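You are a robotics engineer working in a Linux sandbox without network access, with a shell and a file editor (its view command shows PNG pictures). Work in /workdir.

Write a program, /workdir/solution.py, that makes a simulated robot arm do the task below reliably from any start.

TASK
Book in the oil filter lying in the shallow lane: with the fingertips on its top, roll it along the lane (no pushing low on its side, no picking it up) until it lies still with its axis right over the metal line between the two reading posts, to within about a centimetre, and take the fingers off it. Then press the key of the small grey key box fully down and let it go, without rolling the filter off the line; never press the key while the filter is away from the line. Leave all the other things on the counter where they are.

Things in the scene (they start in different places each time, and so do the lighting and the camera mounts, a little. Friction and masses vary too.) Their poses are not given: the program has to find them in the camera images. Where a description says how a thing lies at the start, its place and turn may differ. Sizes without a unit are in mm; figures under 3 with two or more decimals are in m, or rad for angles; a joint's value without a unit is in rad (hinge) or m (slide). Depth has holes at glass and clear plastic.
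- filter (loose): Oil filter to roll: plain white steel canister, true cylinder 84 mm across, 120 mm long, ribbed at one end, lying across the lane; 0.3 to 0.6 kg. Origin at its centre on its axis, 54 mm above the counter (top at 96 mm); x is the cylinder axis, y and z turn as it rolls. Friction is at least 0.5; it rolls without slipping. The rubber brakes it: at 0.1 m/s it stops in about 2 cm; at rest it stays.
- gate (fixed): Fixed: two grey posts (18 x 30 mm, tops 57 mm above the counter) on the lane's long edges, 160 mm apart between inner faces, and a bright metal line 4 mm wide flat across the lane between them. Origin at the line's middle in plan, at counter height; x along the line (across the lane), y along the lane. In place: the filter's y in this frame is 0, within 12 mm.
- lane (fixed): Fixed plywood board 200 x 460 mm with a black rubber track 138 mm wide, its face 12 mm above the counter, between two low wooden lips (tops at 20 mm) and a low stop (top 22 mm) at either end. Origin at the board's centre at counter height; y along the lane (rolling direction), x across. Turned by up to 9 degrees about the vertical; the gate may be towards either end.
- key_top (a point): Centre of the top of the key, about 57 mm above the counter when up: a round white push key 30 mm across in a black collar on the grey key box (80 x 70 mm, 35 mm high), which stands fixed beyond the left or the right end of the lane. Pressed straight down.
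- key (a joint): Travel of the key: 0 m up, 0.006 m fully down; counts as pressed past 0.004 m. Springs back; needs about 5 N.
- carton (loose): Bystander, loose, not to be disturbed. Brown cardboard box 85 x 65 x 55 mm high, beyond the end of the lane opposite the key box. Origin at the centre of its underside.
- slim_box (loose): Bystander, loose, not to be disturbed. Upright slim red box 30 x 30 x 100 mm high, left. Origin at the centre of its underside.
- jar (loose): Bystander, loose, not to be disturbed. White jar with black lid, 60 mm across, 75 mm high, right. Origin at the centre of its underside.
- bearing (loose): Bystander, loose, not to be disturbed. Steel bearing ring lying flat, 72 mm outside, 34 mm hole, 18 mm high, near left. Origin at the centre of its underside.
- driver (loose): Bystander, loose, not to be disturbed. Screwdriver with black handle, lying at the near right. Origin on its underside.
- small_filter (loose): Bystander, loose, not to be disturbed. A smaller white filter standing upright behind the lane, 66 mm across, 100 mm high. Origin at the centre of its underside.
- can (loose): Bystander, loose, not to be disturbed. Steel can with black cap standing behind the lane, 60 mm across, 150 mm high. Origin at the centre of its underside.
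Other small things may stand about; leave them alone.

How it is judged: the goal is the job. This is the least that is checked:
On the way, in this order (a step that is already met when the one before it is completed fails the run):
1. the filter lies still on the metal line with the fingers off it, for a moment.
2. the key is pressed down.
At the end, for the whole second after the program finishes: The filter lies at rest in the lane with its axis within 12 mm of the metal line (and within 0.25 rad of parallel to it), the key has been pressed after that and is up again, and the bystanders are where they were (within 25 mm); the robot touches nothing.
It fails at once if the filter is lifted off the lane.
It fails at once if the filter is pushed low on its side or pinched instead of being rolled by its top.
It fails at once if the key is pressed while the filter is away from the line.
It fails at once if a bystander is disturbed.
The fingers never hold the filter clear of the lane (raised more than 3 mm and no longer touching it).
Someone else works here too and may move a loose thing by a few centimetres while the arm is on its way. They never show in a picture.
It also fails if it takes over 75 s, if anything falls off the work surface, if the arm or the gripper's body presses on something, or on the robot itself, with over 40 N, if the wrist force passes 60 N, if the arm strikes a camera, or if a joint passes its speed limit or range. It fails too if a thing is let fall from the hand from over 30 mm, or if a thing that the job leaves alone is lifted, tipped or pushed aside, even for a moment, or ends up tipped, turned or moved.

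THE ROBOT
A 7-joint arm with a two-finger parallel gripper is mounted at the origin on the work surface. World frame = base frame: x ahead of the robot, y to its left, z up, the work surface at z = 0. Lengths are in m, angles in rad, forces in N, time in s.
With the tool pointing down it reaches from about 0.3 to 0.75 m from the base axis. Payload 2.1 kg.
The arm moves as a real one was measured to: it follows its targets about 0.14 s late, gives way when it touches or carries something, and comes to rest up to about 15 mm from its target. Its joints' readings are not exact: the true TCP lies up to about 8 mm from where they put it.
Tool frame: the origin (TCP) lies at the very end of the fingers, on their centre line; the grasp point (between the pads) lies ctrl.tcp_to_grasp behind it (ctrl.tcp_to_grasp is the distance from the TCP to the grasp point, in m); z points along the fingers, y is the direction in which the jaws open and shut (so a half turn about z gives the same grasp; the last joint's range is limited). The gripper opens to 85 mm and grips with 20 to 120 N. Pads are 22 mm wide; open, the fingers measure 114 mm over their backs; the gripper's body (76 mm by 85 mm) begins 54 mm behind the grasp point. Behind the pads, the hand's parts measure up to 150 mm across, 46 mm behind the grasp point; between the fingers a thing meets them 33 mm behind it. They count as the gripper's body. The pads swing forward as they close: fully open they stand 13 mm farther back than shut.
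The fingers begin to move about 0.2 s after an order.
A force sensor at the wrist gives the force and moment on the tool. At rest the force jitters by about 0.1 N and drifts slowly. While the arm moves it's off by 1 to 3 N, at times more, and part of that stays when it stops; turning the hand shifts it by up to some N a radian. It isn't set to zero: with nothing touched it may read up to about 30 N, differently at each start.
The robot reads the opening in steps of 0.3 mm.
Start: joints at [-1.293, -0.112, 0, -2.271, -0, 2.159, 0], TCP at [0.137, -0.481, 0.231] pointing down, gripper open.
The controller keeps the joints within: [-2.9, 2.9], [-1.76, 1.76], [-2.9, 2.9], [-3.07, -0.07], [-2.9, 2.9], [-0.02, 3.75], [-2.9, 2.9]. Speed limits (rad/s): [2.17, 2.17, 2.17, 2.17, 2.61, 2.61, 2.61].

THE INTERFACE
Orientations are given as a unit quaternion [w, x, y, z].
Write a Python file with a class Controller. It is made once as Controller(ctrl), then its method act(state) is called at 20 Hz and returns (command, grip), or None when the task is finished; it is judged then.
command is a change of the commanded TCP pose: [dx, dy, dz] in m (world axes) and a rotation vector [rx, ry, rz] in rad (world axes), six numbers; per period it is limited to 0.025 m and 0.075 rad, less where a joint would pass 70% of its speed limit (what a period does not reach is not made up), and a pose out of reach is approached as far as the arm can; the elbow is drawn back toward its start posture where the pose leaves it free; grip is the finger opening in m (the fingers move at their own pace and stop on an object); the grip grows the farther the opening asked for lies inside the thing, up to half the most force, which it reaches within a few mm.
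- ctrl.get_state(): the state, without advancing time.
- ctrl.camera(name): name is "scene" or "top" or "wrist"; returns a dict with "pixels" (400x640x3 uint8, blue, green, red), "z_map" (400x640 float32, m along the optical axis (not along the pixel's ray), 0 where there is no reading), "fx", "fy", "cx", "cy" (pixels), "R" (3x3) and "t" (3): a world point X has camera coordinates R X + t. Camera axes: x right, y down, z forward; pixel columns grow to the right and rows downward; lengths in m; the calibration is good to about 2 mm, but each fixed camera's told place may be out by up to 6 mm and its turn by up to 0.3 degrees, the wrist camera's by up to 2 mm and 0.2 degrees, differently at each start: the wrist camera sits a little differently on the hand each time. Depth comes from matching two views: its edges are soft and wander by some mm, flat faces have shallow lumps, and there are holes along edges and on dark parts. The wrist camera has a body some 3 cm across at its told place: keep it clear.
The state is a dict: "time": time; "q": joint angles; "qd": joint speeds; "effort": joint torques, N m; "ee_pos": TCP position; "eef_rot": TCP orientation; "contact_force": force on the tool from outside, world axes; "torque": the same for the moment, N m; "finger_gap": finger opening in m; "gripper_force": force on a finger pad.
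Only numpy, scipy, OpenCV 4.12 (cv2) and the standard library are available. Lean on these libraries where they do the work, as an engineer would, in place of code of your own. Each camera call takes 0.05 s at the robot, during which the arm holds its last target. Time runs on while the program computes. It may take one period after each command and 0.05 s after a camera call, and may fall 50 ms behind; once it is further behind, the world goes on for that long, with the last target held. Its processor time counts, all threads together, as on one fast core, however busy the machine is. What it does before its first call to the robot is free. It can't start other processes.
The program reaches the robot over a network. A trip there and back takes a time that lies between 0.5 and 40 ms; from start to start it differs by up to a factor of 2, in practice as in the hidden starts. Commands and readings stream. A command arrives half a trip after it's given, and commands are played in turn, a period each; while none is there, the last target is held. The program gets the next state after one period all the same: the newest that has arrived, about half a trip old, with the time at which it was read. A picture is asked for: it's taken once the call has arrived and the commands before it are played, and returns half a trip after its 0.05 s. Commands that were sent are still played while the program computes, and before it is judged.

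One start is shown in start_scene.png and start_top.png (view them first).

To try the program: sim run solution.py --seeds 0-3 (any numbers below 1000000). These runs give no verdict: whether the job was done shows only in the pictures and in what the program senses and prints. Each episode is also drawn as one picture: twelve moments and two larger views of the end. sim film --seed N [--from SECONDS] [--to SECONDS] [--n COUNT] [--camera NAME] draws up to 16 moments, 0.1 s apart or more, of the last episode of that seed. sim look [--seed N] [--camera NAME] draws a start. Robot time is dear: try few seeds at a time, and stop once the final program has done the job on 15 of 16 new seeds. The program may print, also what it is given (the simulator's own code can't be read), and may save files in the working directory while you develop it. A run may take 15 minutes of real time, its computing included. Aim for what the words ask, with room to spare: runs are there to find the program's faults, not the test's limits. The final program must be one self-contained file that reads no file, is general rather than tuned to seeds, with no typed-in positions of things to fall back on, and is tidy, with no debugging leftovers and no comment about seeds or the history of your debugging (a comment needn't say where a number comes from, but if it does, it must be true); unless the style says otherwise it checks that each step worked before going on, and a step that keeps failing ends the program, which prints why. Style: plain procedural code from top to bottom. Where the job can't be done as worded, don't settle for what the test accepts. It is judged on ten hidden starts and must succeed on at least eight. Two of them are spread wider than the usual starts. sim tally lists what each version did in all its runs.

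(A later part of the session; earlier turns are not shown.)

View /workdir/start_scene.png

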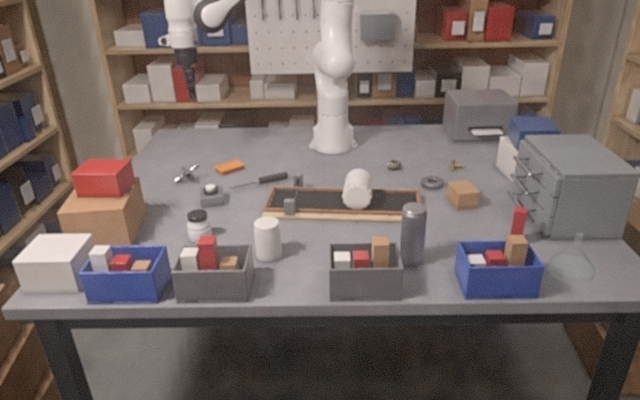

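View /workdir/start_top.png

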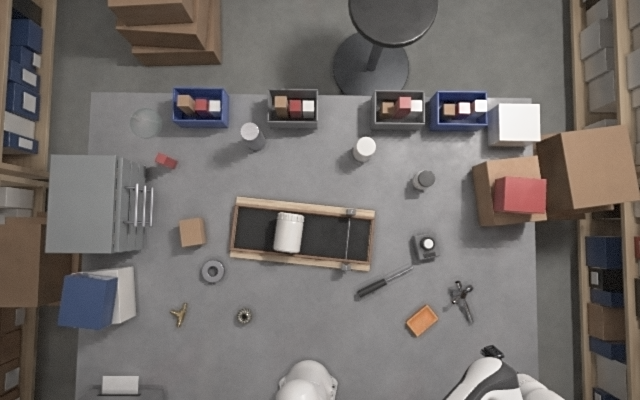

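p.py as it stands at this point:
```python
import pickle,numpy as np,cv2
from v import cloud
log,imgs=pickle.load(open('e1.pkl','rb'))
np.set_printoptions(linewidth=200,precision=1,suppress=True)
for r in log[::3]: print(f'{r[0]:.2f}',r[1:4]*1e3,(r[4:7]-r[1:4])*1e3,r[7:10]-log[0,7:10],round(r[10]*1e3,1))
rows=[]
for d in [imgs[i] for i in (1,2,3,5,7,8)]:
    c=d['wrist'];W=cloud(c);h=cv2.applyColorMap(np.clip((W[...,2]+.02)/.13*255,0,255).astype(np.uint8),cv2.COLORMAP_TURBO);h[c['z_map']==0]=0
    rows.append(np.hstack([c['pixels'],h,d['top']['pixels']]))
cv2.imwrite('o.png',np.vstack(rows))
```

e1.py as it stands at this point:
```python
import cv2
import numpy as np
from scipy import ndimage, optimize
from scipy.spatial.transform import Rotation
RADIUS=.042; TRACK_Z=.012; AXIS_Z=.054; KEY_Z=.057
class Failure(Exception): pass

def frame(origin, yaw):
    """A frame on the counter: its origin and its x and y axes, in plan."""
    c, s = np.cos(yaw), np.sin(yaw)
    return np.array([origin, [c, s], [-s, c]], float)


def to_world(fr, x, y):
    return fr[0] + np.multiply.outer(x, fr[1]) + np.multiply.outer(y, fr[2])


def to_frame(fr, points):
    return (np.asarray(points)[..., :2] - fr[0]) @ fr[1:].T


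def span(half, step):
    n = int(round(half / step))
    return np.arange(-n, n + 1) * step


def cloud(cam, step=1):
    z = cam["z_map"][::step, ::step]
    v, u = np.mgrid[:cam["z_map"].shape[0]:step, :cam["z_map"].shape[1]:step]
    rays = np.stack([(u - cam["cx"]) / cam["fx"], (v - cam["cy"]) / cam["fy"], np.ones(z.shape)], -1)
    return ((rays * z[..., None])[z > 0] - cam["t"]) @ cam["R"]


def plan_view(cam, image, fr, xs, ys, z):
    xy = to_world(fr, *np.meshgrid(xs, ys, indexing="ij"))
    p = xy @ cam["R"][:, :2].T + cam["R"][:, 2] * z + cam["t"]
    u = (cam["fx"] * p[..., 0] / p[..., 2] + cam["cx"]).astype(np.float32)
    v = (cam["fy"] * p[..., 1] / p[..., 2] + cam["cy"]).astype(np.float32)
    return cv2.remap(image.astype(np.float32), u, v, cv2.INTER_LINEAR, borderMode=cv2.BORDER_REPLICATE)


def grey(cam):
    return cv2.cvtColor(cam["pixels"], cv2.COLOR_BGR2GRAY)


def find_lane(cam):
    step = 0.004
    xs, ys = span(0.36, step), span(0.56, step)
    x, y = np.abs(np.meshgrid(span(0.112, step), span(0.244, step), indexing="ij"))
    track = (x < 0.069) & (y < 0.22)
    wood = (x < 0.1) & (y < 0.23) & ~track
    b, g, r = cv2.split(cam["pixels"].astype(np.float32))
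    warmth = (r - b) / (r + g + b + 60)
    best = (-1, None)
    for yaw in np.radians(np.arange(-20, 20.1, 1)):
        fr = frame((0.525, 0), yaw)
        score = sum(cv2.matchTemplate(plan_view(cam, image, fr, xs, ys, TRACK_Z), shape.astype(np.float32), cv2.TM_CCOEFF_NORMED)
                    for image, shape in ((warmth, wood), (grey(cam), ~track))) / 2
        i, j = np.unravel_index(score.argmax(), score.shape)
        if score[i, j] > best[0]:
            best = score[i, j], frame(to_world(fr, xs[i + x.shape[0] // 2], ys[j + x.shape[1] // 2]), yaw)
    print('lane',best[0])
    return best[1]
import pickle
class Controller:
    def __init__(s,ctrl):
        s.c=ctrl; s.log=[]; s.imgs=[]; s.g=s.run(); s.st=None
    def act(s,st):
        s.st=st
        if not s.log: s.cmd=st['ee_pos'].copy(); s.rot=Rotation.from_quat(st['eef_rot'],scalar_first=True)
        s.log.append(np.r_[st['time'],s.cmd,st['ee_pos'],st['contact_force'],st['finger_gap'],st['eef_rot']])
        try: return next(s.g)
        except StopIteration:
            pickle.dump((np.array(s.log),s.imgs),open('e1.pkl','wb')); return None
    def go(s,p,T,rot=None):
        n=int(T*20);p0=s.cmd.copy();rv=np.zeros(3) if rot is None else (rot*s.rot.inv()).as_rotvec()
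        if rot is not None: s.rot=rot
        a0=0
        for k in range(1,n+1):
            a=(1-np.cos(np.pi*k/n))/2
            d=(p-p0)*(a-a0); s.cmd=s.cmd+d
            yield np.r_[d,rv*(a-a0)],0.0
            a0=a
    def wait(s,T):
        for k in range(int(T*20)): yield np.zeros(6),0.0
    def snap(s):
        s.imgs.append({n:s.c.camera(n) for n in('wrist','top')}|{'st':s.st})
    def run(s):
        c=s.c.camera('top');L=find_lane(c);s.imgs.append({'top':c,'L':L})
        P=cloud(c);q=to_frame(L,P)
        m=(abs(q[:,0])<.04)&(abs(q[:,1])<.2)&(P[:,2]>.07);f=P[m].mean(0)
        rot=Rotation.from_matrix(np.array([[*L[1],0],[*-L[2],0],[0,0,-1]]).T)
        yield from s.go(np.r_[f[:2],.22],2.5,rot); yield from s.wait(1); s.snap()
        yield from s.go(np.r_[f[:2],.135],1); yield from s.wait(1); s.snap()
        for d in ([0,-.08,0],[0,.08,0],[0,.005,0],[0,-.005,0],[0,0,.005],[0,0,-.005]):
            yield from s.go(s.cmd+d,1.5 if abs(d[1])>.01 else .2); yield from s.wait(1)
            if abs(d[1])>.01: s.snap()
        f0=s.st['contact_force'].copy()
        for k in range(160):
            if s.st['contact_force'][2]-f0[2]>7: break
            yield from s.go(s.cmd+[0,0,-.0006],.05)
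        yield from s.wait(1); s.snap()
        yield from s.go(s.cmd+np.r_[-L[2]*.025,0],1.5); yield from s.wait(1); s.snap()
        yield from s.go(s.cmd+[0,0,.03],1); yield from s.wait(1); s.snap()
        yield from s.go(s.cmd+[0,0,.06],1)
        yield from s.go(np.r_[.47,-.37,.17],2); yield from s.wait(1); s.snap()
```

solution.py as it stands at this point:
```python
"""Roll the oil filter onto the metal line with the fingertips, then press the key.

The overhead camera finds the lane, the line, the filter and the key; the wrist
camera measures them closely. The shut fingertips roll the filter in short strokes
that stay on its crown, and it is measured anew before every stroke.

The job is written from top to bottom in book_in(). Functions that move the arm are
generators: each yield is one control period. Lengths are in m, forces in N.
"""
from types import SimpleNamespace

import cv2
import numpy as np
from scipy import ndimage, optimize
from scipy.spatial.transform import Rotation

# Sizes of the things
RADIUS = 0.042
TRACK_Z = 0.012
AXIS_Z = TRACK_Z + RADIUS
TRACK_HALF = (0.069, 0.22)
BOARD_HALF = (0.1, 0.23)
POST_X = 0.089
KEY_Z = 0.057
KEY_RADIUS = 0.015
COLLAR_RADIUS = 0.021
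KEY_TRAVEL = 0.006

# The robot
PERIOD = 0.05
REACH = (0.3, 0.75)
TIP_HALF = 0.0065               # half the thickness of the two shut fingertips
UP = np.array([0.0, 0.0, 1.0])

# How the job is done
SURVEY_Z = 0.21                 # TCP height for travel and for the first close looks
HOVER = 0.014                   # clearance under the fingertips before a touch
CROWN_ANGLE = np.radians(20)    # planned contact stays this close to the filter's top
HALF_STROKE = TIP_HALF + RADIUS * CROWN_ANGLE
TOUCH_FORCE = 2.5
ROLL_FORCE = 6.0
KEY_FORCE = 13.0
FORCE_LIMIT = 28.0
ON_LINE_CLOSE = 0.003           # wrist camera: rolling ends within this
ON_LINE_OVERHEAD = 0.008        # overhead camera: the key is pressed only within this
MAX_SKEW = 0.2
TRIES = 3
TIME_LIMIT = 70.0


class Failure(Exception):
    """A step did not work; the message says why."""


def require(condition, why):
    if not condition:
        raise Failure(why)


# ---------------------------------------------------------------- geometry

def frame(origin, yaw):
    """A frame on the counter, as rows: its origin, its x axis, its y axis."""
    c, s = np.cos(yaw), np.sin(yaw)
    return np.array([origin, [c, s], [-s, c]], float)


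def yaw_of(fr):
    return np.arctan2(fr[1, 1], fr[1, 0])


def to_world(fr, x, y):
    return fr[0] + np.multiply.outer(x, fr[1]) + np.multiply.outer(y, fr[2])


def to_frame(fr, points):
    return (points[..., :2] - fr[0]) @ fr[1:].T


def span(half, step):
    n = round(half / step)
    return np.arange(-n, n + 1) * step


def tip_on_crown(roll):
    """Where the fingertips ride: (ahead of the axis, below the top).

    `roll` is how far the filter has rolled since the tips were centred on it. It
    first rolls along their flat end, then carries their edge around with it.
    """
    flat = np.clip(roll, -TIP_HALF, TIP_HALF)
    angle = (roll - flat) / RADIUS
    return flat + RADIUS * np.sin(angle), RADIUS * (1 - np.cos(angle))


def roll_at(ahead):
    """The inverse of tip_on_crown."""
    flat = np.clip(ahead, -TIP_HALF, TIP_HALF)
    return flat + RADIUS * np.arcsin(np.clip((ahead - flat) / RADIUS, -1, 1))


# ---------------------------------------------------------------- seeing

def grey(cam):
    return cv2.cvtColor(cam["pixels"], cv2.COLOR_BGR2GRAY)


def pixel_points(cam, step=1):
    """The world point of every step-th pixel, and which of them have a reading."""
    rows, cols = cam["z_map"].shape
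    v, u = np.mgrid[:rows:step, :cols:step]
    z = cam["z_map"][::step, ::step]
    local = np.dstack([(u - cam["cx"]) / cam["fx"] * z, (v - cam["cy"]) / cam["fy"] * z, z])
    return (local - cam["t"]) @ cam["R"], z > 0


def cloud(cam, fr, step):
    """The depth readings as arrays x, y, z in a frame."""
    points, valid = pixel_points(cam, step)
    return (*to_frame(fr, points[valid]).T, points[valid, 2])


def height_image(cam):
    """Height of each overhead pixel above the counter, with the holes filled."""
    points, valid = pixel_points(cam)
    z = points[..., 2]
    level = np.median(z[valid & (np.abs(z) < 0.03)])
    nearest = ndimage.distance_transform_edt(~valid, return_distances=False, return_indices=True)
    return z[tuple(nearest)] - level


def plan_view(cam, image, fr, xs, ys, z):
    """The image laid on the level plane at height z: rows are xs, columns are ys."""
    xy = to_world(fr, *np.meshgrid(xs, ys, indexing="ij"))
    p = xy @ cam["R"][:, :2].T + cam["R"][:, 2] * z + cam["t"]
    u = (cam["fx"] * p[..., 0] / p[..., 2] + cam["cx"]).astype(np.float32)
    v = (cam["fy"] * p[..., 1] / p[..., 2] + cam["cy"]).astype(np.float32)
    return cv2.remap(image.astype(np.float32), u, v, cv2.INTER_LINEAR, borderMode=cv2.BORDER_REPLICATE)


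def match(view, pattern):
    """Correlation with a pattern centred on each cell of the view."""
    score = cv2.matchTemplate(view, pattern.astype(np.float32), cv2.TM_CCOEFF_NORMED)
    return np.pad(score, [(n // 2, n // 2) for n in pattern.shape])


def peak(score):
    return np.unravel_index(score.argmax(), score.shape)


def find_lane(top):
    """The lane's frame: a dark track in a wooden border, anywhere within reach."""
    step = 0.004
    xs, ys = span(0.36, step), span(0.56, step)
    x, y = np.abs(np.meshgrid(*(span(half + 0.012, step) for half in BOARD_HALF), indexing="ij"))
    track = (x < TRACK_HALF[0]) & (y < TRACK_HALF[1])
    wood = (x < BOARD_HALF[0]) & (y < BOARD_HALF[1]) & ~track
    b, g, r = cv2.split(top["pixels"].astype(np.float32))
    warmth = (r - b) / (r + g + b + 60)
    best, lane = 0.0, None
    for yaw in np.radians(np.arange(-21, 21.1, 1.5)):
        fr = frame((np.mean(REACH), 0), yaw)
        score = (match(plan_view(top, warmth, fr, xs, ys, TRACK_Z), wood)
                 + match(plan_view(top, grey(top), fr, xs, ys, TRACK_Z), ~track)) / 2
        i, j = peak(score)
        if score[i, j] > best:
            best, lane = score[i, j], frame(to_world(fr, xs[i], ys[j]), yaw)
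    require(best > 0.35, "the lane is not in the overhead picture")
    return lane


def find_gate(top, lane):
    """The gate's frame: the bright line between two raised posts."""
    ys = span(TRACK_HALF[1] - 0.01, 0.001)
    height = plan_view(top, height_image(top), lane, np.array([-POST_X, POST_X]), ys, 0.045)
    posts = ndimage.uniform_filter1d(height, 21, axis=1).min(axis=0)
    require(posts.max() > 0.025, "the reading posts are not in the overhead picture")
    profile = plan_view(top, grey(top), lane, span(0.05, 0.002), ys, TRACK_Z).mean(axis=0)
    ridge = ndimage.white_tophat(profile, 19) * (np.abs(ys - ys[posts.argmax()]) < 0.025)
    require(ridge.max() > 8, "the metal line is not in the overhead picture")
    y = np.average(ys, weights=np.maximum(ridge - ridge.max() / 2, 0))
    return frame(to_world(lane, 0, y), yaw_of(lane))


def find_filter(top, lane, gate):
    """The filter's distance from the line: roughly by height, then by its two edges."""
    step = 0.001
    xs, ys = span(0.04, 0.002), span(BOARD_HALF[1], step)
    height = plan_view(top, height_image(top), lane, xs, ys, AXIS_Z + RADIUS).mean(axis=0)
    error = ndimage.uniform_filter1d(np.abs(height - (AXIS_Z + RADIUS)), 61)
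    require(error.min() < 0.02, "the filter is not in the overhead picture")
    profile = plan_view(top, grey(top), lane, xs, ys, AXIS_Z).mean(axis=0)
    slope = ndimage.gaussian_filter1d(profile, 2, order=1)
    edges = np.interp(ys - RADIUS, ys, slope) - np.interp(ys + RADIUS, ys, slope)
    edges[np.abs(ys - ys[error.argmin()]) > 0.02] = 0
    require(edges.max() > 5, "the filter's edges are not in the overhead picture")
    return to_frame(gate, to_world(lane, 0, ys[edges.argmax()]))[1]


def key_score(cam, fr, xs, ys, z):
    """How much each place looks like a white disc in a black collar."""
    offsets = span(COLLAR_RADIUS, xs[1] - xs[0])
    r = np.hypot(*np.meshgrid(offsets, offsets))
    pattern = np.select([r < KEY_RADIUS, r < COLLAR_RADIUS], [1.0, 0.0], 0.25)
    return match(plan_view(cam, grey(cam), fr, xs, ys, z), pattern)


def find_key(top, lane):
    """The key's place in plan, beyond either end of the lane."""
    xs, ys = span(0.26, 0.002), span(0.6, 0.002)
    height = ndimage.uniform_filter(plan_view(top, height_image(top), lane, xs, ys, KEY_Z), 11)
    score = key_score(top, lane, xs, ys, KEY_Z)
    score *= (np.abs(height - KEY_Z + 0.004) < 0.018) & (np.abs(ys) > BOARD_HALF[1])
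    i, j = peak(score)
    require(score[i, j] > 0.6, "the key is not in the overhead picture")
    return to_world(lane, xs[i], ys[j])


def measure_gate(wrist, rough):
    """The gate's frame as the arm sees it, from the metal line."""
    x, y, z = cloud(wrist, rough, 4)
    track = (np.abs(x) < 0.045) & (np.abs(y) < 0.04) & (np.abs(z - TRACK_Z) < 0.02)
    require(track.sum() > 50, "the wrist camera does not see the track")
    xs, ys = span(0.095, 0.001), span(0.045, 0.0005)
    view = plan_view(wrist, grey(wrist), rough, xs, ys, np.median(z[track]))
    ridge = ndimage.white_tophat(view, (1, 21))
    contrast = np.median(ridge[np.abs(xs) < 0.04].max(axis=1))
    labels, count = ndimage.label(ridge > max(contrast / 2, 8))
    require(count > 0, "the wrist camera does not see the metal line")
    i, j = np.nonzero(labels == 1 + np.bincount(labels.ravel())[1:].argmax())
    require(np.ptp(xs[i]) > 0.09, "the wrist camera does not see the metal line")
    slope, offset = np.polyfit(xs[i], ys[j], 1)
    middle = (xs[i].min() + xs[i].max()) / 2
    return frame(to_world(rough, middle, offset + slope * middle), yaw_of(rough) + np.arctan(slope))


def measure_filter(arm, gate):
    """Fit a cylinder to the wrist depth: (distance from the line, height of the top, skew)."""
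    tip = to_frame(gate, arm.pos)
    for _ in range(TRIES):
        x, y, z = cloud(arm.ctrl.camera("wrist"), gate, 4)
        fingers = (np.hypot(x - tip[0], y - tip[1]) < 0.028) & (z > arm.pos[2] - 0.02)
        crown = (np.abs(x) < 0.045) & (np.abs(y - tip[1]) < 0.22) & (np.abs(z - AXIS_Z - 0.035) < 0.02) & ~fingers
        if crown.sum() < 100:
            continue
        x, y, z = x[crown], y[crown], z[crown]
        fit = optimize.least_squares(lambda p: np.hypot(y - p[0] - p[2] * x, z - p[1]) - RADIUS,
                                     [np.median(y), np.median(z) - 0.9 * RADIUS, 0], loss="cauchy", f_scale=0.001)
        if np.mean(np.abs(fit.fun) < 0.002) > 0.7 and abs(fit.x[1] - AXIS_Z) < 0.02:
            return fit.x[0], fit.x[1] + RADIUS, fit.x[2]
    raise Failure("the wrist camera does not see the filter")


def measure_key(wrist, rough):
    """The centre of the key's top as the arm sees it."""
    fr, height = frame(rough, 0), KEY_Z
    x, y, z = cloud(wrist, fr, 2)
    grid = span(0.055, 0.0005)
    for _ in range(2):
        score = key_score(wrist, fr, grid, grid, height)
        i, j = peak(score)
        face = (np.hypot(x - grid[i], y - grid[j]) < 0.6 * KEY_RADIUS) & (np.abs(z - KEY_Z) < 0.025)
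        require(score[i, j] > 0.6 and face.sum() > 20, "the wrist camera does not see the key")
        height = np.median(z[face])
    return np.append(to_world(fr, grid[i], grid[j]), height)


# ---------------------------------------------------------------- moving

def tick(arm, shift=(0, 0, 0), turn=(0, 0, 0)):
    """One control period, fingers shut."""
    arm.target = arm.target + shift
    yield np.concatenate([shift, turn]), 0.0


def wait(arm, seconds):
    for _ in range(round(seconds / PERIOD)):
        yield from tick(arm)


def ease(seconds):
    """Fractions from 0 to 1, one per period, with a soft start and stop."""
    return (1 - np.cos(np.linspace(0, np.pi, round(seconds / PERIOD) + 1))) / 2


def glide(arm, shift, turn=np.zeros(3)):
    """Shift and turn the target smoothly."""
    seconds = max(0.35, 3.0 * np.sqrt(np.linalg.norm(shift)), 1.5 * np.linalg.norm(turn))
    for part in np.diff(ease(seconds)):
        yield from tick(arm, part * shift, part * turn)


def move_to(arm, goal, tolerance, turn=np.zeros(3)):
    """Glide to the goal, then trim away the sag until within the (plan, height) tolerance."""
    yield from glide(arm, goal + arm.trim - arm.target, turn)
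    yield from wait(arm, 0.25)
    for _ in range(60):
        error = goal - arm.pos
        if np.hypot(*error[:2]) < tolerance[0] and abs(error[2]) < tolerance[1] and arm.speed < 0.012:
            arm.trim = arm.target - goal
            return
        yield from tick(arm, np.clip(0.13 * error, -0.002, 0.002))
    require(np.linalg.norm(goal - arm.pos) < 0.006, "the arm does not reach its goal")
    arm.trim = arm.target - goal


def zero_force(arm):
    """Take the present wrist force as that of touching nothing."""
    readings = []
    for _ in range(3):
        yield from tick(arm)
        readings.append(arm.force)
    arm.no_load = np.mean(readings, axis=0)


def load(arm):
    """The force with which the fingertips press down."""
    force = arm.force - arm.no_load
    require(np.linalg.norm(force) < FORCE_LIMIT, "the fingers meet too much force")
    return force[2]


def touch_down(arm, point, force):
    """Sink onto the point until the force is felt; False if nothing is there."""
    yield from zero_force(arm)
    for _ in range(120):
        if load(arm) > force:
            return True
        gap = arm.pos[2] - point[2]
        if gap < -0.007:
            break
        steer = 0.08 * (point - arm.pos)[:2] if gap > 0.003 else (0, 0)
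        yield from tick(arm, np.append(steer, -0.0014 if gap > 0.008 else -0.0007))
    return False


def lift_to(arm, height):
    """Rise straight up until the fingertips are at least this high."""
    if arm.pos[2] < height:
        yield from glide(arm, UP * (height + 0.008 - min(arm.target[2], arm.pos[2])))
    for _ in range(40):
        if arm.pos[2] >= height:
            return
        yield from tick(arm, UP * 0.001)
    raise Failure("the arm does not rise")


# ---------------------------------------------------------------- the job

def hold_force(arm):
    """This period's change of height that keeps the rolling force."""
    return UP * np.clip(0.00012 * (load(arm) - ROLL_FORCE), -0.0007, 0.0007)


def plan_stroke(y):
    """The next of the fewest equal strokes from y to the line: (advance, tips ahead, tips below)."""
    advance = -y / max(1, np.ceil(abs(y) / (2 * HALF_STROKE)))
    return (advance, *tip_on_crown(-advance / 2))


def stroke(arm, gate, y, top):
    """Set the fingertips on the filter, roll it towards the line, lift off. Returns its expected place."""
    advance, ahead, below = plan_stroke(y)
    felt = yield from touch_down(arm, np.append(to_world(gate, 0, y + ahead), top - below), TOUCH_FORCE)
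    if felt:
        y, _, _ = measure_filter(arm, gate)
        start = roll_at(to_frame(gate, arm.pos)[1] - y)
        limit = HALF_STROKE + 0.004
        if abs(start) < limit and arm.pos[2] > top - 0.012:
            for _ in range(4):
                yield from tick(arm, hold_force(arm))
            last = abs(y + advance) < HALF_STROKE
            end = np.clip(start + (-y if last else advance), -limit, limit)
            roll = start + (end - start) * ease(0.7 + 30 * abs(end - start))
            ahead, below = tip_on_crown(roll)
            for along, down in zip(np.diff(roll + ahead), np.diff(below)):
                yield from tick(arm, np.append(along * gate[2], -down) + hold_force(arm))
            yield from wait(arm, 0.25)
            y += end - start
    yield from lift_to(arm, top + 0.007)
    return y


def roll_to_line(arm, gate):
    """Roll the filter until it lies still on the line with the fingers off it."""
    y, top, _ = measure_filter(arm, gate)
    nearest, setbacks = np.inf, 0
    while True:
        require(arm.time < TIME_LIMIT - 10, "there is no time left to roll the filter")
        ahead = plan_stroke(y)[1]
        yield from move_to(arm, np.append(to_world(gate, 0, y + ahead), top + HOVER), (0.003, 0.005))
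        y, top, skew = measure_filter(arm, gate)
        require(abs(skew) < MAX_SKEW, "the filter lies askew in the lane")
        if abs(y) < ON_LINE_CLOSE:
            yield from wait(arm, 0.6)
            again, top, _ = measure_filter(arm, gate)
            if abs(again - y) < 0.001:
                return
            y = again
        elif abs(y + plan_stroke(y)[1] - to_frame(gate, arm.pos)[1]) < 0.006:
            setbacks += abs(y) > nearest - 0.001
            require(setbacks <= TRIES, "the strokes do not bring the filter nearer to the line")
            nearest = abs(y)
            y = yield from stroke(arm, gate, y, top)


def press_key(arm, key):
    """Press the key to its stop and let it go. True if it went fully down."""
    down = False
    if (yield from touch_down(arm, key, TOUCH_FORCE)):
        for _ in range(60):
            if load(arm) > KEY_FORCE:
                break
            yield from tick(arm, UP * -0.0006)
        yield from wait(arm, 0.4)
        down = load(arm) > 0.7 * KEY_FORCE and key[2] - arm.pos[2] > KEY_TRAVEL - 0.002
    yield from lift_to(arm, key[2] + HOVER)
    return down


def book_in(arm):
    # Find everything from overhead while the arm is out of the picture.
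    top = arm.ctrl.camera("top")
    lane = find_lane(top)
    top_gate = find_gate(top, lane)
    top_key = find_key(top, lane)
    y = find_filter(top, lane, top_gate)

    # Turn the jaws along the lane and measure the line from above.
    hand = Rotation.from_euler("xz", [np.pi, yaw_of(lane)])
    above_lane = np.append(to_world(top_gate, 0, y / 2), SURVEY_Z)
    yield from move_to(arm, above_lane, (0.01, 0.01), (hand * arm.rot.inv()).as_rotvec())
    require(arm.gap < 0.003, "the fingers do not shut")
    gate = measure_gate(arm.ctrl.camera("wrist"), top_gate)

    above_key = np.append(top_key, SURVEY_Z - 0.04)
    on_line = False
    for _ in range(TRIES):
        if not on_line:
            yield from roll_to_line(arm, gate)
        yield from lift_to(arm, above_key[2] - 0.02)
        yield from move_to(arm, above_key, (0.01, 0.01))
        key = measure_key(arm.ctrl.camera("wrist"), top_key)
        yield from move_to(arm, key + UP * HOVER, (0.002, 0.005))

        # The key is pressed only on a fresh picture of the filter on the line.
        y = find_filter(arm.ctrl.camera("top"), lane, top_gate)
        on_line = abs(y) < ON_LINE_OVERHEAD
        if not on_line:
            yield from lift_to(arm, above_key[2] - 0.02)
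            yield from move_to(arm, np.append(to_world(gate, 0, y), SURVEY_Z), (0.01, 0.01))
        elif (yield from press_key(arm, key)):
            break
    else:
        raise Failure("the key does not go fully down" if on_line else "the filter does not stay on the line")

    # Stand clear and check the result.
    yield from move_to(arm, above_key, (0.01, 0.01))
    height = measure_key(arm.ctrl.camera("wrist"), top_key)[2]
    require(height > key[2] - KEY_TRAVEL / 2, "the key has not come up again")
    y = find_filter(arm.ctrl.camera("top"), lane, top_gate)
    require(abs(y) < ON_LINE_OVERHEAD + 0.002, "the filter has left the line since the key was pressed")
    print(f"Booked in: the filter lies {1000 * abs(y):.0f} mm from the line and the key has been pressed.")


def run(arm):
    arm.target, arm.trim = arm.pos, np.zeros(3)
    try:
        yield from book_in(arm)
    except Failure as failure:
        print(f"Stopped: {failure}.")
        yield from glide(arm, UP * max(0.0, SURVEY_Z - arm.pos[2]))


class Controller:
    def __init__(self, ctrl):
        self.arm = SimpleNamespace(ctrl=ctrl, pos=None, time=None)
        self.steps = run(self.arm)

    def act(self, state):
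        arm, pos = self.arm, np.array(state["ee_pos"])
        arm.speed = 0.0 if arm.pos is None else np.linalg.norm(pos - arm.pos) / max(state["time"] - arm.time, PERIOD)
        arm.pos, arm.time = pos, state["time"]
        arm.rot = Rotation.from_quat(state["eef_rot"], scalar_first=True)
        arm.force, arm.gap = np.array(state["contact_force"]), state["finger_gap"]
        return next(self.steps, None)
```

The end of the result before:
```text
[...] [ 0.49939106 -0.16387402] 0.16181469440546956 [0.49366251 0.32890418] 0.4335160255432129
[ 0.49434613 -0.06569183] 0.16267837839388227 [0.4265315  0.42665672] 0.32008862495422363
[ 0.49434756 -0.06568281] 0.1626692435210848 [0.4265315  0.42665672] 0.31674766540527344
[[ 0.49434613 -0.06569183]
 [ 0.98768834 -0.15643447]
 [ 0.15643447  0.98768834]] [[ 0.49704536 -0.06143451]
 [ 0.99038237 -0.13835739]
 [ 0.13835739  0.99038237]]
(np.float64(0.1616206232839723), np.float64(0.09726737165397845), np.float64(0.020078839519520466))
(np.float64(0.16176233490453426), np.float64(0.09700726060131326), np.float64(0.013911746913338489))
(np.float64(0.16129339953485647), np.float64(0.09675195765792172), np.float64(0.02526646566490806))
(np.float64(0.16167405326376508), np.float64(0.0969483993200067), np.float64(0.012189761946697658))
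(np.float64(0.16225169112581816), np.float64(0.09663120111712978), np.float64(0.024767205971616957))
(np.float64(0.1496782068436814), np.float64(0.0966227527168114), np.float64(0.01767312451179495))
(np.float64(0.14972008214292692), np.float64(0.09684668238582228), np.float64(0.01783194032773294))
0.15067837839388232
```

```bash
cd /workdir; cat solution.py dbg_tail.py > dbg.py; sim run dbg.py --seeds 0-1
```

```text
seed 0: ran (48.18 s, 0.23 s of it while the program computed)
  peaks (forces smoothed over 0.04 s; joint_speed as a share of its limit): {'wrist_N': 15.07, 'joint_speed': 0.29}
  printed:
    0.00 find_gate [ 494.3  -65.7  987.7 -156.4  156.4  987.7] 
    0.00 find_key [426.5 426.7] 
    0.00 find_filter [162.7] 
    2.89 measure_gate [ 497.   -62.   990.5 -137.2  137.2  990.5] 
    2.89 measure_filter [161.8  97.2  27.3]  tip [-6.4 79.1] z 207.2
    5.00 measure_filter [162.7  96.9  21.6]  tip [-1.000e-01  1.805e+02] z 112.7
    6.18 measure_filter [162.8  96.8  18.9]  tip [1.00e-01 1.82e+02] z 93.3
    11.27 measure_filter [123.6  96.8  18.6]  tip [  2.3 144. ] z 109.7
    12.60 measure_filter [123.8  96.7  21.1]  tip [ -4.2 142.7] z 93.0
    16.93 measure_filter [84.  96.8 18.2]  tip [ -2.5 104. ] z 110.0
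    18.32 measure_filter [84.1 96.8 18.2]  tip [ -3.6 103.9] z 92.8
    22.40 measure_filter [43.7 96.8 20.3]  tip [ 0.9 63.6] z 108.7
    23.53 measure_filter [43.7 96.8 22.8]  tip [ 1.5 56.8] z 108.6
    24.97 measure_filter [43.7 96.6 24. ]  tip [-4.1 54.3] z 95.2
    28.90 measure_filter [21.5 96.8 22.8]  tip [-0.2 32.5] z 110.9
    30.38 measure_filter [21.5 96.6 24.4]  tip [-2.8 33.1] z 94.9
    33.57 measure_filter [ 2.2 96.8 21.8]  tip [1.  2.2] z 111.7
    34.25 measure_filter [ 2.2 96.8 22.5]  tip [1.  2.3] z 111.8
    38.13 measure_key [417.5 430.7  58.7] 
    40.72 find_filter [2.7] 
    46.70 measure_key [417.5 430.2  59. ] 
    46.70 find_filter [2.7] 
    Booked in: the filter lies 3 mm from the line and the key has been pressed.
    tag 47423
seed 1: ran (40.07 s, 0.23 s of it while the program computed)
  peaks (forces smoothed over 0.04 s; joint_speed as a share of its limit): {'wrist_N': 16.01, 'joint_speed': 0.31}
  printed:
    0.00 find_gate [ 523.2  -47.7  991.4  130.5 -130.5  991.4] 
    0.00 find_key [ 454.5 -338.1] 
    0.00 find_filter [155.] 
    2.95 measure_gate [ 528.9  -52.6  989.9  141.5 -141.5  989.9] 
    2.95 measure_filter [154.7  96.7 -10.6]  tip [-8.7 86.8] z 207.0
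    4.66 measure_filter [155.5  96.4 -10. ]  tip [ -3. 174.] z 108.8
    5.79 measure_filter [155.7  96.3  -6.7]  tip [ -0.5 174.2] z 93.9
    10.78 measure_filter [119.8  96.4 -10.4]  tip [  0.4 137.2] z 110.6
    12.20 measure_filter [120.1  96.2  -9.6]  tip [ -6.  139.5] z 93.4
    16.28 measure_filter [81.2 96.3 -5.8]  tip [ -0.8 101.4] z 111.2
    17.72 measure_filter [81.4 96.3 -6.8]  tip [ -6. 102.] z 93.0
    21.75 measure_filter [42.  96.4 -6.5]  tip [-1.1 62.2] z 111.4
    23.18 measure_filter [ 42.1  96.2 -10.5]  tip [-6. 63.] z 93.0
    27.16 measure_filter [ 0.9 96.4 -5.2]  tip [-1.9 -1.5] z 111.5
    27.84 measure_filter [ 0.9 96.4 -8. ]  tip [-2.3 -1.4] z 111.6
    31.38 measure_key [ 463.  -345.6   58.5] 
    32.65 find_filter [1.] 
    38.58 measure_key [ 463.  -345.6   58.7] 
    38.58 find_filter [1.] 
    Booked in: the filter lies 1 mm from the line and the key has been pressed.
    tag 19131
seed 0 drawn, picture: /workdir/pics/film_7_0.png
seed 1 drawn, picture: /workdir/pics/film_7_1.png
2 run
```

```bash
cd /workdir; cat > p.py <<'E'
import pickle,numpy as np,sys
log,im,ev=pickle.load(open(f'logs/{sys.argv[1]}.pkl','rb'))
np.set_printoptions(linewidth=200,precision=1,suppress=True)
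for a,b in zip(sys.argv[2::2],sys.argv[3::2]):
  for r in log[(log[:,0]>float(a))&(log[:,0]<float(b))][::2]: print(f'{r[0]:.2f}',r[4:7]*1e3,(r[1:4]-r[4:7])*1e3,r[7:10])
  print()
E
python3 p.py 19131 4.6 12.6 32.5 38
```

View /workdir/pics/film_7_1.png

```text
4.61 [501.2 119.7 108.9] [ 4.9 -0.7  2.7] [0. 0. 0.]
4.79 [501.5 118.5 108.6] [4.5 0.6 3. ] [0. 0. 0.]
4.89 [501.6 118.4 108.5] [4.7 0.8 1.7] [0.  0.1 0. ]
4.99 [501.6 118.2 108.4] [ 5.   1.3 -1. ] [-0.2 -0.2  0. ]
5.09 [502.  118.1 108.3] [ 5.1  1.8 -3.7] [-0.1 -0.1  0.1]
5.19 [502.4 118.1 108.1] [ 4.9  2.1 -6.3] [-0.  -0.1  0.5]
5.29 [502.8 118.4 107.1] [ 4.7  2.2 -8.1] [-0.2 -0.1  0.2]
5.39 [503.2 118.9 104.9] [ 4.6  2.  -8.7] [-0.2 -0.1 -0.1]
5.49 [503.4 119.3 101.9] [ 4.5  1.8 -7.8] [ 0.2 -0.1 -0. ]
5.59 [503.6 119.6  98.6] [ 4.4  1.6 -5.9] [ 0.1  0.1 -0.2]
5.69 [503.6 119.7  95.7] [ 4.4  1.4 -4.4] [-0.1 -0.2 -0.3]
5.79 [503.8 119.8  93.9] [ 4.2  1.3 -3.2] [-2.2  0.3  6.5]
5.97 [503.5 121.2  93.8] [ 4.5 -0.  -3.5] [-1.8  0.4  4.1]
6.08 [503.5 121.3  93.7] [ 4.5 -0.3 -3.9] [-1.9  0.4  4.8]
6.17 [503.5 121.2  93.6] [ 4.6 -1.2 -3.7] [-2.6  0.6  6.2]
6.28 [503.6 121.1  93.6] [ 4.9 -3.3 -3.1] [-3.2  0.7  7.3]
6.38 [503.7 120.8  93.6] [ 5.2 -6.1 -2.1] [-4.6  1.1  8.9]
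6.47 [504.1 119.7  93.8] [ 5.4 -9.1 -1.2] [-5.8  0.8  9.1]
6.58 [504.5 117.4  94.1] [  5.7 -11.6  -0.4] [-7.   1.   9.4]
6.67 [505.1 113.5  94.6] [  5.9 -13.3   0.1] [-6.9  0.2  8.8]
6.78 [505.8 108.3  95.1] [  6.  -14.2   0.2] [-6.9  0.2  8.3]
6.88 [506.7 102.   95.5] [  6.  -14.3   0.3] [-6.4 -0.2  8.1]
6.97 [507.7  95.2  95.7] [  6.  -14.    0.5] [-6.9 -0.4  7.8]
7.08 [508.7  88.3  95.8] [  5.9 -13.5   0.9] [-6.6 -0.7  8. ]
7.17 [509.7  81.7  95.8] [  5.8 -13.2   1.2] [-6.5 -0.5  6.8]
7.28 [510.6  75.4  95.9] [  5.7 -12.7   1.1] [-6.2 -1.2  6.6]
7.38 [511.5  69.2  95.8] [  5.6 -11.7   0.9] [-5.9 -0.8  5.7]
7.47 [512.4  63.   95.8] [ 5.3 -9.9 -0.8] [-0.4 -0.1  0.2]
7.58 [513.9  57.3  96. ] [ 4.3 -7.9 -2.8] [-0.  -0.2  0. ]
7.67 [515.   52.4  96. ] [ 3.7 -5.7 -4.6] [ 0.2 -0.6 -0. ]
7.78 [515.7  48.6  95.4] [ 3.2 -3.5 -5.6] [ 0.1 -0.3  0.4]
7.88 [516.2  46.   93.9] [ 2.8 -1.3 -5.6] [ 0.1 -0.1 -0.1]
7.97 [516.4  44.4  92.1] [ 2.5  0.2 -3.7] [ 0.1 -0.1  0.6]
8.07 [516.7  43.1  91.6] [ 2.2  1.5 -3.2] [-1.1 -0.9  2.7]
8.18 [516.7  42.4  91.6] [ 2.2  2.2 -2.5] [-0.4 -0.4  1.5]
8.28 [516.7  42.4  91.6] [2.2 2.2 2.5] [-0.5 -0.4  1.3]
8.38 [516.7  42.4  91.6] [ 2.2  2.2 10.3] [-0.5 -0.4  1.5]
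8.47 [516.9  42.5  91.7] [ 2.   2.1 17. ] [-0.7 -0.4  0.4]
8.57 [518.3  42.8  92.9] [ 0.6  1.9 18.5] [-0.  -0.1 -0.6]
8.68 [520.5  43.   96.1] [-1.6  1.6 17.3] [-0.  -0.2 -0.5]
8.78 [521.6  43.1  99.9] [-2.7  1.6 15.5] [ 0.1 -0.1 -0.2]
8.88 [521.9  43.  103.1] [-3.   1.6 14.2] [-0.  -0.2  0.1]
8.97 [521.8  42.8 105.6] [-3.4  4.3 11.3] [-0.3 -0.1 -0.2]
9.07 [521.7  42.7 107.4] [-4.6 11.2  8.4] [-0.1 -0.2 -0. ]
9.18 [521.7  43.3 108.1] [-6.5 19.8  6.2] [ 0.3 -0.7  0.2]
9.28 [521.4  47.  108.1] [-8.1 25.4  4.6] [-0.1 -0.5 -0.2]
9.38 [520.6  54.2 108.1] [-8.7 24.9  3.5] [-0.3 -1.2 -0.2]
9.47 [519.6  63.7 108.1] [-8.2 17.9  3.1] [-0.1 -0.2 -0.2]
9.57 [518.3  72.6 108. ] [-6.8  9.1  3.2] [0.1 1.  0.5]
9.68 [517.2  77.6 107.8] [-5.8  4.1  3.4] [ 0.2  0.6 -0.1]
9.78 [516.9  78.6 107.7] [-6.4  3.6  3.9] [-0.1 -0.1  0.1]
9.88 [516.8  78.6 107.6] [-8.2  4.5  4.7] [ 0.  -0.1  0.2]
9.97 [516.6  78.5 107.4] [-9.8  5.4  5.6] [ 0.   0.  -0.1]
10.07 [515.9  78.5 106.9] [-10.8   6.4   7. ] [ 0.2 -0.3  0.1]
10.18 [514.9  78.9 106.3] [-11.3   6.9   8.7] [ 0.2 -0.1  0.1]
10.28 [514.   79.9 105.8] [-11.5   6.6  10.3] [ 0.2 -0.4 -0.2]
10.38 [513.   81.1 106. ] [-11.5   5.7  11.3] [ 0.2 -0.1 -0.1]
10.47 [512.2  82.3 106.9] [-11.4   4.6  11.4] [ 0.3 -0.1 -0.2]
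10.57 [511.4  83.  108.2] [-11.1   3.6  10.7] [ 0.   0.  -0.2]
10.68 [510.6  83.3 109.5] [-10.6   3.    9.7] [-0.1 -0.2 -0.1]
10.78 [509.9  83.3 110.6] [-10.    2.9   8.7] [ 0.  -0.1 -0.2]
10.95 [509.1  83.2 111.4] [-9.2  3.   7.8] [0.2 0.  0. ]
11.05 [508.9  83.1 111.4] [-8.9  3.5  5.1] [-0.1  0.1 -0.1]
11.15 [508.5  83.1 111.1] [-8.5  3.8  2.5] [ 0.1 -0.  -0.3]
11.25 [507.5  83.2 110.4] [-7.3  4.2  0.5] [ 0.1 -0.   0.1]
11.35 [506.   83.3 109.3] [-5.3  4.4 -1.2] [ 0.1  0.2 -0.2]
11.45 [504.3  83.4 108.1] [-3.   4.6 -2.8] [ 0.  -0.2 -0.2]
11.55 [502.9  83.5 107. ] [-0.6  4.8 -4.6] [-0.  -0.1  0.1]
11.65 [502.   83.7 106.2] [ 1.4  5.  -6.5] [-0.1 -0.1 -0. ]
11.75 [501.9  83.8 105. ] [ 2.7  5.1 -8.1] [-0.1  0.   0.1]
11.85 [502.3  84.1 102.9] [ 3.4  5.1 -8.9] [-0.3 -0.2  0.5]
11.95 [502.7  84.2 100. ] [ 4.   5.2 -7.3] [-0.1 -0.2  0.3]
12.05 [503.   84.4  96.7] [ 4.3  5.2 -5.5] [ 0.  -0.1 -0.1]
12.15 [503.1  84.4  93.9] [ 4.2  5.1 -4. ] [-0.3  0.   0.1]
12.33 [503.1  85.8  93.5] [ 4.2  3.7 -3.8] [-2.2  0.1  3.4]
12.43 [503.   86.   93.5] [ 4.2  3.5 -4.6] [-2.1  0.1  2.9]
12.53 [503.1  85.9  93.5] [ 4.3  3.1 -5.2] [-2.3  0.2  3.2]

32.55 [ 461.7 -344.6   69.5] [ 6.7 -2.6  4. ] [-0.2 -0.1 -0.6]
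32.65 [ 462.  -344.7   69.1] [ 6.4 -2.5  4.4] [ 0.  -0.2 -0.3]
32.83 [ 463.6 -345.6   70.4] [ 4.8 -1.5  3.1] [-0.1 -0.   0.2]
32.93 [ 464.  -345.7   70.6] [ 4.3 -1.4  0.1] [ 0.1 -0.1  0. ]
33.03 [ 464.1 -345.5   70.6] [ 4.  -1.6 -2.7] [ 0.1 -0.1 -0.2]
33.13 [ 464.2 -345.3   70.5] [ 3.7 -1.8 -5.4] [ 0.1 -0.2 -0.1]
33.23 [ 464.2 -345.3   69.7] [ 3.5 -2.  -7.4] [-0.  -0.1  0.2]
33.33 [ 464.3 -345.3   67.8] [ 3.2 -1.9 -8.3] [ 0.1 -0.2  0.3]
33.43 [ 464.3 -345.4   64.9] [ 3.  -1.9 -6.8] [-0.1  0.2  0.1]
33.53 [ 464.2 -345.5   61.8] [ 2.9 -1.8 -5.1] [-0.4  0.2 -0.3]
33.63 [ 464.1 -345.5   59.1] [ 3.1 -1.8 -3.8] [ 0.2 -0.3  0. ]
33.73 [ 464.  -345.5   57.3] [ 3.1 -1.8 -3.4] [-0.  -0.  -0.2]
33.83 [ 464.  -345.5   56.5] [ 3.1 -1.8 -4. ] [-0.3  0.3  1.2]
33.93 [ 464.  -345.5   56.5] [ 3.1 -1.8 -5.3] [-0.7  0.3  1.7]
34.03 [ 464.  -345.5   56.3] [ 3.1 -1.8 -6.6] [-0.5  0.3  1.5]
34.13 [ 464.  -345.5   55.6] [ 3.1 -1.8 -7.3] [-0.8  0.3  2.1]
34.23 [ 464.  -345.5   54.7] [ 3.1 -1.8 -7.7] [-1.1  0.3  2.6]
34.33 [ 464.  -345.5   53.8] [ 3.1 -1.8 -8. ] [-1.3  0.4  3. ]
34.43 [ 464.  -345.5   53.1] [ 3.1 -1.8 -8.5] [-1.3  0.5  3.4]
34.53 [ 464.  -345.5   52.5] [ 3.1 -1.8 -9.1] [-1.4  0.6  3.8]
34.63 [ 464.  -345.5   52. ] [ 3.1 -1.8 -9.8] [-1.8  0.7  4.6]
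34.73 [ 464.  -345.5   51.4] [  3.1  -1.8 -10.4] [-1.7  0.7  4.5]
34.83 [ 464.1 -345.5   50.8] [  3.1  -1.8 -11. ] [-2.7  1.3  8. ]
34.93 [ 464.1 -345.5   50.8] [  3.1  -1.8 -12.2] [-2.8  1.4  7.9]
35.03 [ 464.1 -345.5   50.8] [  3.1  -1.8 -13.4] [-3.1  1.5  8.1]
35.13 [ 464.1 -345.5   50.8] [  3.1  -1.8 -14.6] [-3.1  1.6  8.3]
35.23 [ 464.1 -345.5   50.8] [  3.1  -1.8 -15.7] [-3.   1.7  8.6]
35.33 [ 464.1 -345.5   50.8] [  3.1  -1.8 -16.9] [-3.3  1.6  9.1]
35.43 [ 464.1 -345.5   50.7] [  3.1  -1.8 -18.1] [-3.6  1.9  9.9]
35.53 [ 464.1 -345.5   50.7] [  3.1  -1.8 -19.3] [-3.8  1.8 10.5]
35.63 [ 464.1 -345.5   50.7] [  3.1  -1.8 -20.5] [-4.   2.  11.3]
35.73 [ 464.1 -345.5   50.6] [  3.1  -1.8 -21.6] [-4.2  2.3 12.1]
35.83 [ 464.1 -345.5   50.6] [  3.1  -1.8 -22.8] [-4.7  2.7 13. ]
35.93 [ 464.1 -345.5   50.6] [  3.   -1.8 -22.8] [-4.9  2.7 14. ]
36.03 [ 464.1 -345.5   50.6] [  3.1  -1.8 -22.8] [-5.   2.7 14.3]
36.13 [ 464.1 -345.5   50.6] [  3.1  -1.8 -22.8] [-5.1  2.8 14.5]
36.23 [ 464.1 -345.5   50.6] [  3.   -1.8 -22.7] [-5.   2.7 14.6]
36.33 [ 464.1 -345.5   50.6] [  3.1  -1.8 -20.1] [-5.1  2.6 14.6]
36.43 [ 464.1 -345.5   50.6] [  3.1  -1.8 -12.8] [-5.2  2.7 14.7]
36.53 [ 464.1 -345.5   50.6] [ 3.  -1.8 -2.3] [-5.1  2.9 14.6]
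36.63 [ 464.2 -345.5   50.8] [ 3.  -1.8  9.2] [-4.9  2.5  8.8]
36.73 [ 464.3 -345.6   51.1] [ 2.9 -1.7 19.5] [-3.9  1.8  4.3]
36.83 [ 464.3 -345.6   53.5] [ 2.9 -1.7 24.4] [-3.6  0.9  2.2]
36.93 [ 465.8 -346.2   59.5] [ 1.3 -1.1 21. ] [-0.1  0.4 -0.3]
37.03 [ 468.9 -347.    66.5] [-1.8 -0.3 16. ] [-0.  -0.3  0.4]
37.13 [ 470.5 -347.2   71.6] [-3.4 -0.1 12.9] [ 0.2 -0.  -0.1]
37.23 [ 470.8 -347.1   74.5] [-3.9  0.  12.6] [-0.1 -0.1  0.1]
37.33 [ 470.7 -347.1   75.9] [-4.4  0.6 18.7] [ 0.1  0.1 -0.2]
37.43 [ 470.4 -346.9   77.6] [-5.   1.5 28.5] [ 0.1  0.1 -0.3]
37.53 [ 470.1 -346.5   82. ] [-6.   2.4 38.3] [ 0.3 -0.1 -0.9]
37.63 [ 470.  -346.    90.8] [-7.1  3.2 44.4] [ 0.4  0.4 -0.7]
37.73 [ 469.8 -345.3  104.1] [-8.1  3.7 45.2] [ 0.3  0.4 -1. ]
37.83 [ 469.3 -344.1  120.3] [-8.6  3.6 40.6] [ 0.3 -0.5  0.3]
37.93 [ 468.4 -342.7  136.7] [-8.2  2.8 31.7] [-0.4 -0.1  0.4]
```

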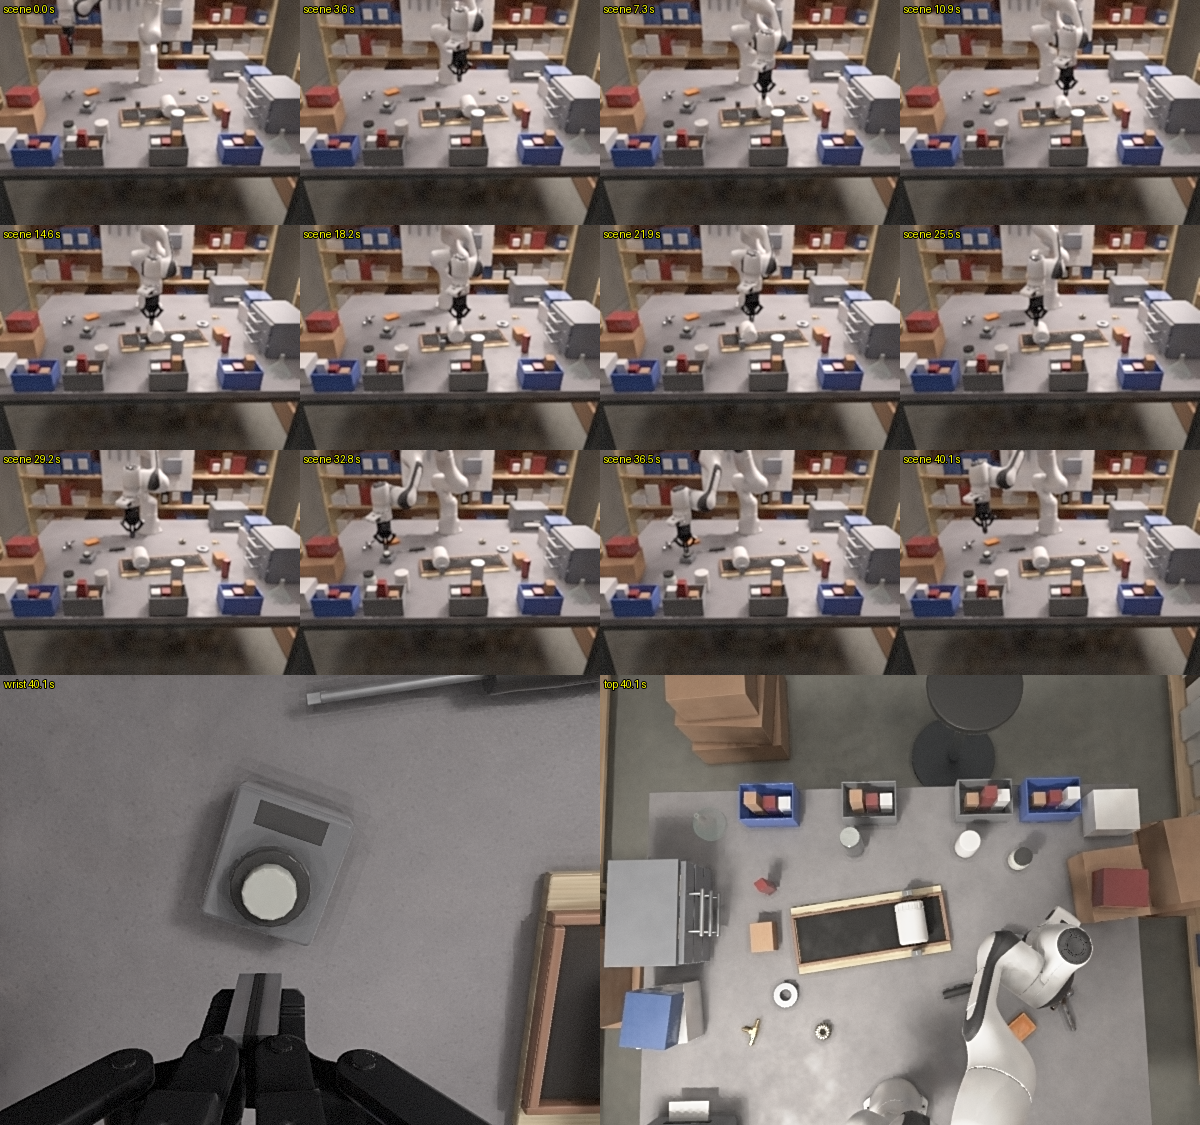

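```bash
cd /workdir; python3 - <<'E'
s=open('solution.py').read()
def rep(a,b):
    global s
    assert s.count(a)==1,a
    s=s.replace(a,b)
rep('''ROLL_FORCE = 6.0
KEY_FORCE = 13.0''','''ROLL_FORCE = (7.0, 11.0)        # band in which the pressure is held while rolling
KEY_FORCE = 12.0''')
rep('''UP = np.array''','''STICTION = 0.005                # how far the target must lead before the arm starts to sink
UP = np.array''')
rep('''HOVER = 0.014 ''','''KEY_VIEW_Z = 0.17
HOVER = 0.014 ''')
rep('SURVEY_Z - 0.04','KEY_VIEW_Z')
rep('''TRIES = 3''','''ROUGH = (0.01, 0.01, 0.01)      # tolerances of a move in x, y, z
OVER_FILTER = (0.008, 0.003, 0.005)
OVER_KEY = (0.002, 0.002, 0.005)
TRIES = 3''')
s=s.replace('(0.01, 0.01))','ROUGH)').replace('above_lane, (0.01, 0.01),','above_lane, ROUGH,')
rep('(0.003, 0.005))','OVER_FILTER)');rep('HOVER, (0.002, 0.005))','HOVER, OVER_KEY)')
rep('the (plan, height) tolerance','the tolerance')
rep('np.hypot(*error[:2]) < tolerance[0] and abs(error[2]) < tolerance[1] and','np.all(np.abs(error) < tolerance) and')
rep('''            arm.trim = arm.target - goal
            return
''','''            break
''')
rep('''    require(np.linalg.norm(goal - arm.pos) < 0.006,''','''    require(np.all(np.abs(goal - arm.pos) < np.add(tolerance, 0.003)),''')
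rep('''    """The force with which the fingertips press down."""''','''    """The force on the fingertips."""''')
rep('return force[2]','return force')
rep('''def touch_down(arm, point, force):
    """Sink onto the point until the force is felt; False if nothing is there."""''','''def touch_down(arm, point, force, depth):
    """Sink onto the point until the force is felt; False if it is not within this depth."""''')
rep('range(120)','range(160)')
rep('if load(arm) > force','if load(arm)[2] > force')
rep('gap < -0.007','gap < -depth')
rep('''def hold_force(arm):
    """This period's change of height that keeps the rolling force."""
    return UP * np.clip(0.00012 * (load(arm) - ROLL_FORCE), -0.0007, 0.0007)
''','''def hold_force(arm, gate):
    """This period's shift that keeps the rolling pressure and sheds any push along the filter's axis."""
    force = load(arm)
    across = 0.00015 * (force[:2] @ gate[1]) * gate[1]
    rise = 0.00015 * (force[2] - np.clip(force[2], *ROLL_FORCE))
    return np.clip(np.append(across, rise), -0.001, 0.001)
''')
s=s.replace('hold_force(arm))','hold_force(arm, gate))')
rep('top - below), TOUCH_FORCE)','top - below), TOUCH_FORCE, 0.006)')
rep('for _ in range(4):\n                yield from tick(arm, hold','for _ in range(6):\n                yield from tick(arm, hold')
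rep('''            for along, down in zip(np.diff(roll + ahead), np.diff(below)):''','''            below += STICTION * np.clip(roll * np.sign(advance) / TIP_HALF, 0, 1)
            for along, down in zip(np.diff(roll + ahead), np.diff(below)):''')
rep('0.7 + 30 *','0.7 + 35 *')
a=s.index('    down = False');b=s.index('    yield from lift_to(arm, key[2] + HOVER)')
s=s[:a]+'''    felt = yield from touch_down(arm, key, KEY_FORCE, KEY_TRAVEL + 0.008)
    yield from wait(arm, 0.3)
    down = felt and load(arm)[2] > 0.7 * KEY_FORCE and key[2] - arm.pos[2] > KEY_TRAVEL / 2
'''+s[b:]
open('solution.py','w').write(s)
E
cat >> dbg_tail.py <<'E'
_hf=hold_force;_F=[]
def hold_force(arm,gate):
    _F.append(load(arm)); return _hf(arm,gate)
_lt=lift_to
def lift_to(arm,h):
    if _F:
        F=np.array(_F)[6:];_F.clear()
        print(f'   stroke Fz {F[:,2].min():.1f}..{F[:,2].max():.1f} |Fx| {abs(F[:,0]).max():.1f} endz {arm.pos[2]*1e3:.1f}')
    yield from _lt(arm,h)
np.set_printoptions(suppress=True)
E
cat solution.py dbg_tail.py > dbg.py; sim run dbg.py --seeds 1-2
```

```text
seed 1: ran (40.96 s, 0.38 s of it while the program computed)
  peaks (forces smoothed over 0.04 s; joint_speed as a share of its limit): {'wrist_N': 14.71, 'joint_speed': 0.31}
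  printed:
    0.00 find_gate [ 523.2  -47.7  991.4  130.5 -130.5  991.4] 
    0.00 find_key [ 454.5 -338.1] 
    0.00 find_filter [155.] 
    3.09 measure_gate [ 528.9  -52.6  989.9  141.4 -141.4  989.9] 
    3.09 measure_filter [154.7  96.9 -15.5]  tip [-8.7 86.9] z 207.0
    4.60 measure_filter [155.5  96.4  -7.1]  tip [ -3.4 176.1] z 109.4
    5.73 measure_filter [155.7  96.2  -8.1]  tip [ -0.6 174.6] z 93.8
       stroke Fz 4.6..11.1 |Fx| 5.1 endz 92.9
    10.77 measure_filter [114.9  96.4  -5.6]  tip [  0.2 136.1] z 110.7
    11.89 measure_filter [115.   96.3  -8.6]  tip [ -2.4 134.9] z 93.5
       stroke Fz 3.5..12.7 |Fx| 6.7 endz 94.0
    16.27 measure_filter [77.4 96.4 -7.5]  tip [-0.1 98.3] z 110.8
    17.46 measure_filter [ 77.4  96.2 -10.1]  tip [-2.1 98.6] z 93.0
       stroke Fz 3.5..11.0 |Fx| 4.2 endz 93.7
    22.39 measure_filter [37.9 96.3 -5.3]  tip [ 4.9 60.1] z 107.9
    23.92 measure_filter [37.9 96.2 -9. ]  tip [-4.2 57.7] z 93.4
       stroke Fz 1.8..9.0 |Fx| 2.6 endz 93.1
    28.60 measure_filter [-2.5 96.4 -7.1]  tip [ 1.6 -3.1] z 108.0
    29.28 measure_filter [-2.4 96.3 -5.9]  tip [ 1.4 -1. ] z 109.2
    32.82 measure_key [ 463.  -345.6   58.6] 
    34.09 find_filter [-2.] 
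    39.48 measure_key [ 463.  -345.6   58.7] 
    39.48 find_filter [-2.] 
    Booked in: the filter lies 2 mm from the line and the key has been pressed.
    tag 18346
seed 2: ran (38.88 s, 0.27 s of it while the program computed)
  peaks (forces smoothed over 0.04 s; joint_speed as a share of its limit): {'wrist_N': 15.93, 'joint_speed': 0.28}
  printed:
    0.00 find_gate [ 499.4 -163.9  991.4 -130.5  130.5  991.4] 
    0.00 find_key [493.7 328.9] 
    0.00 find_filter [161.8] 
    2.78 measure_gate [ 500.  -159.   993.1 -117.   117.   993.1] 
    2.78 measure_filter [161.3  96.3 -38.5]  tip [-4.1 80.4] z 207.1
    4.35 measure_filter [161.8  95.6 -36.3]  tip [ -3.8 183.7] z 108.8
    5.48 measure_filter [161.8  95.5 -43.7]  tip [ -0.8 181.7] z 92.9
       stroke Fz 5.1..12.9 |Fx| 5.2 endz 92.8
    10.32 measure_filter [119.1  95.6 -28. ]  tip [ -0.3 138.6] z 109.4
    11.45 measure_filter [119.1  95.5 -34.7]  tip [ -2.5 139.4] z 92.6
       stroke Fz 3.5..13.1 |Fx| 7.1 endz 94.0
    15.83 measure_filter [ 79.8  95.6 -29.9]  tip [-0.1 99.9] z 110.0
    16.97 measure_filter [ 79.4  95.5 -43.6]  tip [ -2.5 100. ] z 92.6
       stroke Fz 4.0..13.1 |Fx| 5.7 endz 94.0
    21.35 measure_filter [ 40.1  95.6 -30.4]  tip [-0.2 61. ] z 109.8
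    22.53 measure_filter [ 40.   95.5 -36.3]  tip [-2.1 61.3] z 92.3
       stroke Fz 4.0..12.1 |Fx| 4.5 endz 94.0
    26.82 measure_filter [ -0.9  95.6 -36.4]  tip [0.6 1.1] z 106.9
    27.50 measure_filter [ -0.9  95.5 -38. ]  tip [0.6 1.1] z 106.9
    31.03 measure_key [486.2 334.4  57.8] 
    32.32 find_filter [-0.2] 
    37.40 measure_key [486.2 334.4  57.9] 
    37.40 find_filter [-0.2] 
    Booked in: the filter lies 0 mm from the line and the key has been pressed.
    tag 5636
seed 1 drawn, picture: /workdir/pics/film_9_1.png
seed 2 drawn, picture: /workdir/pics/film_9_2.png
2 run
```

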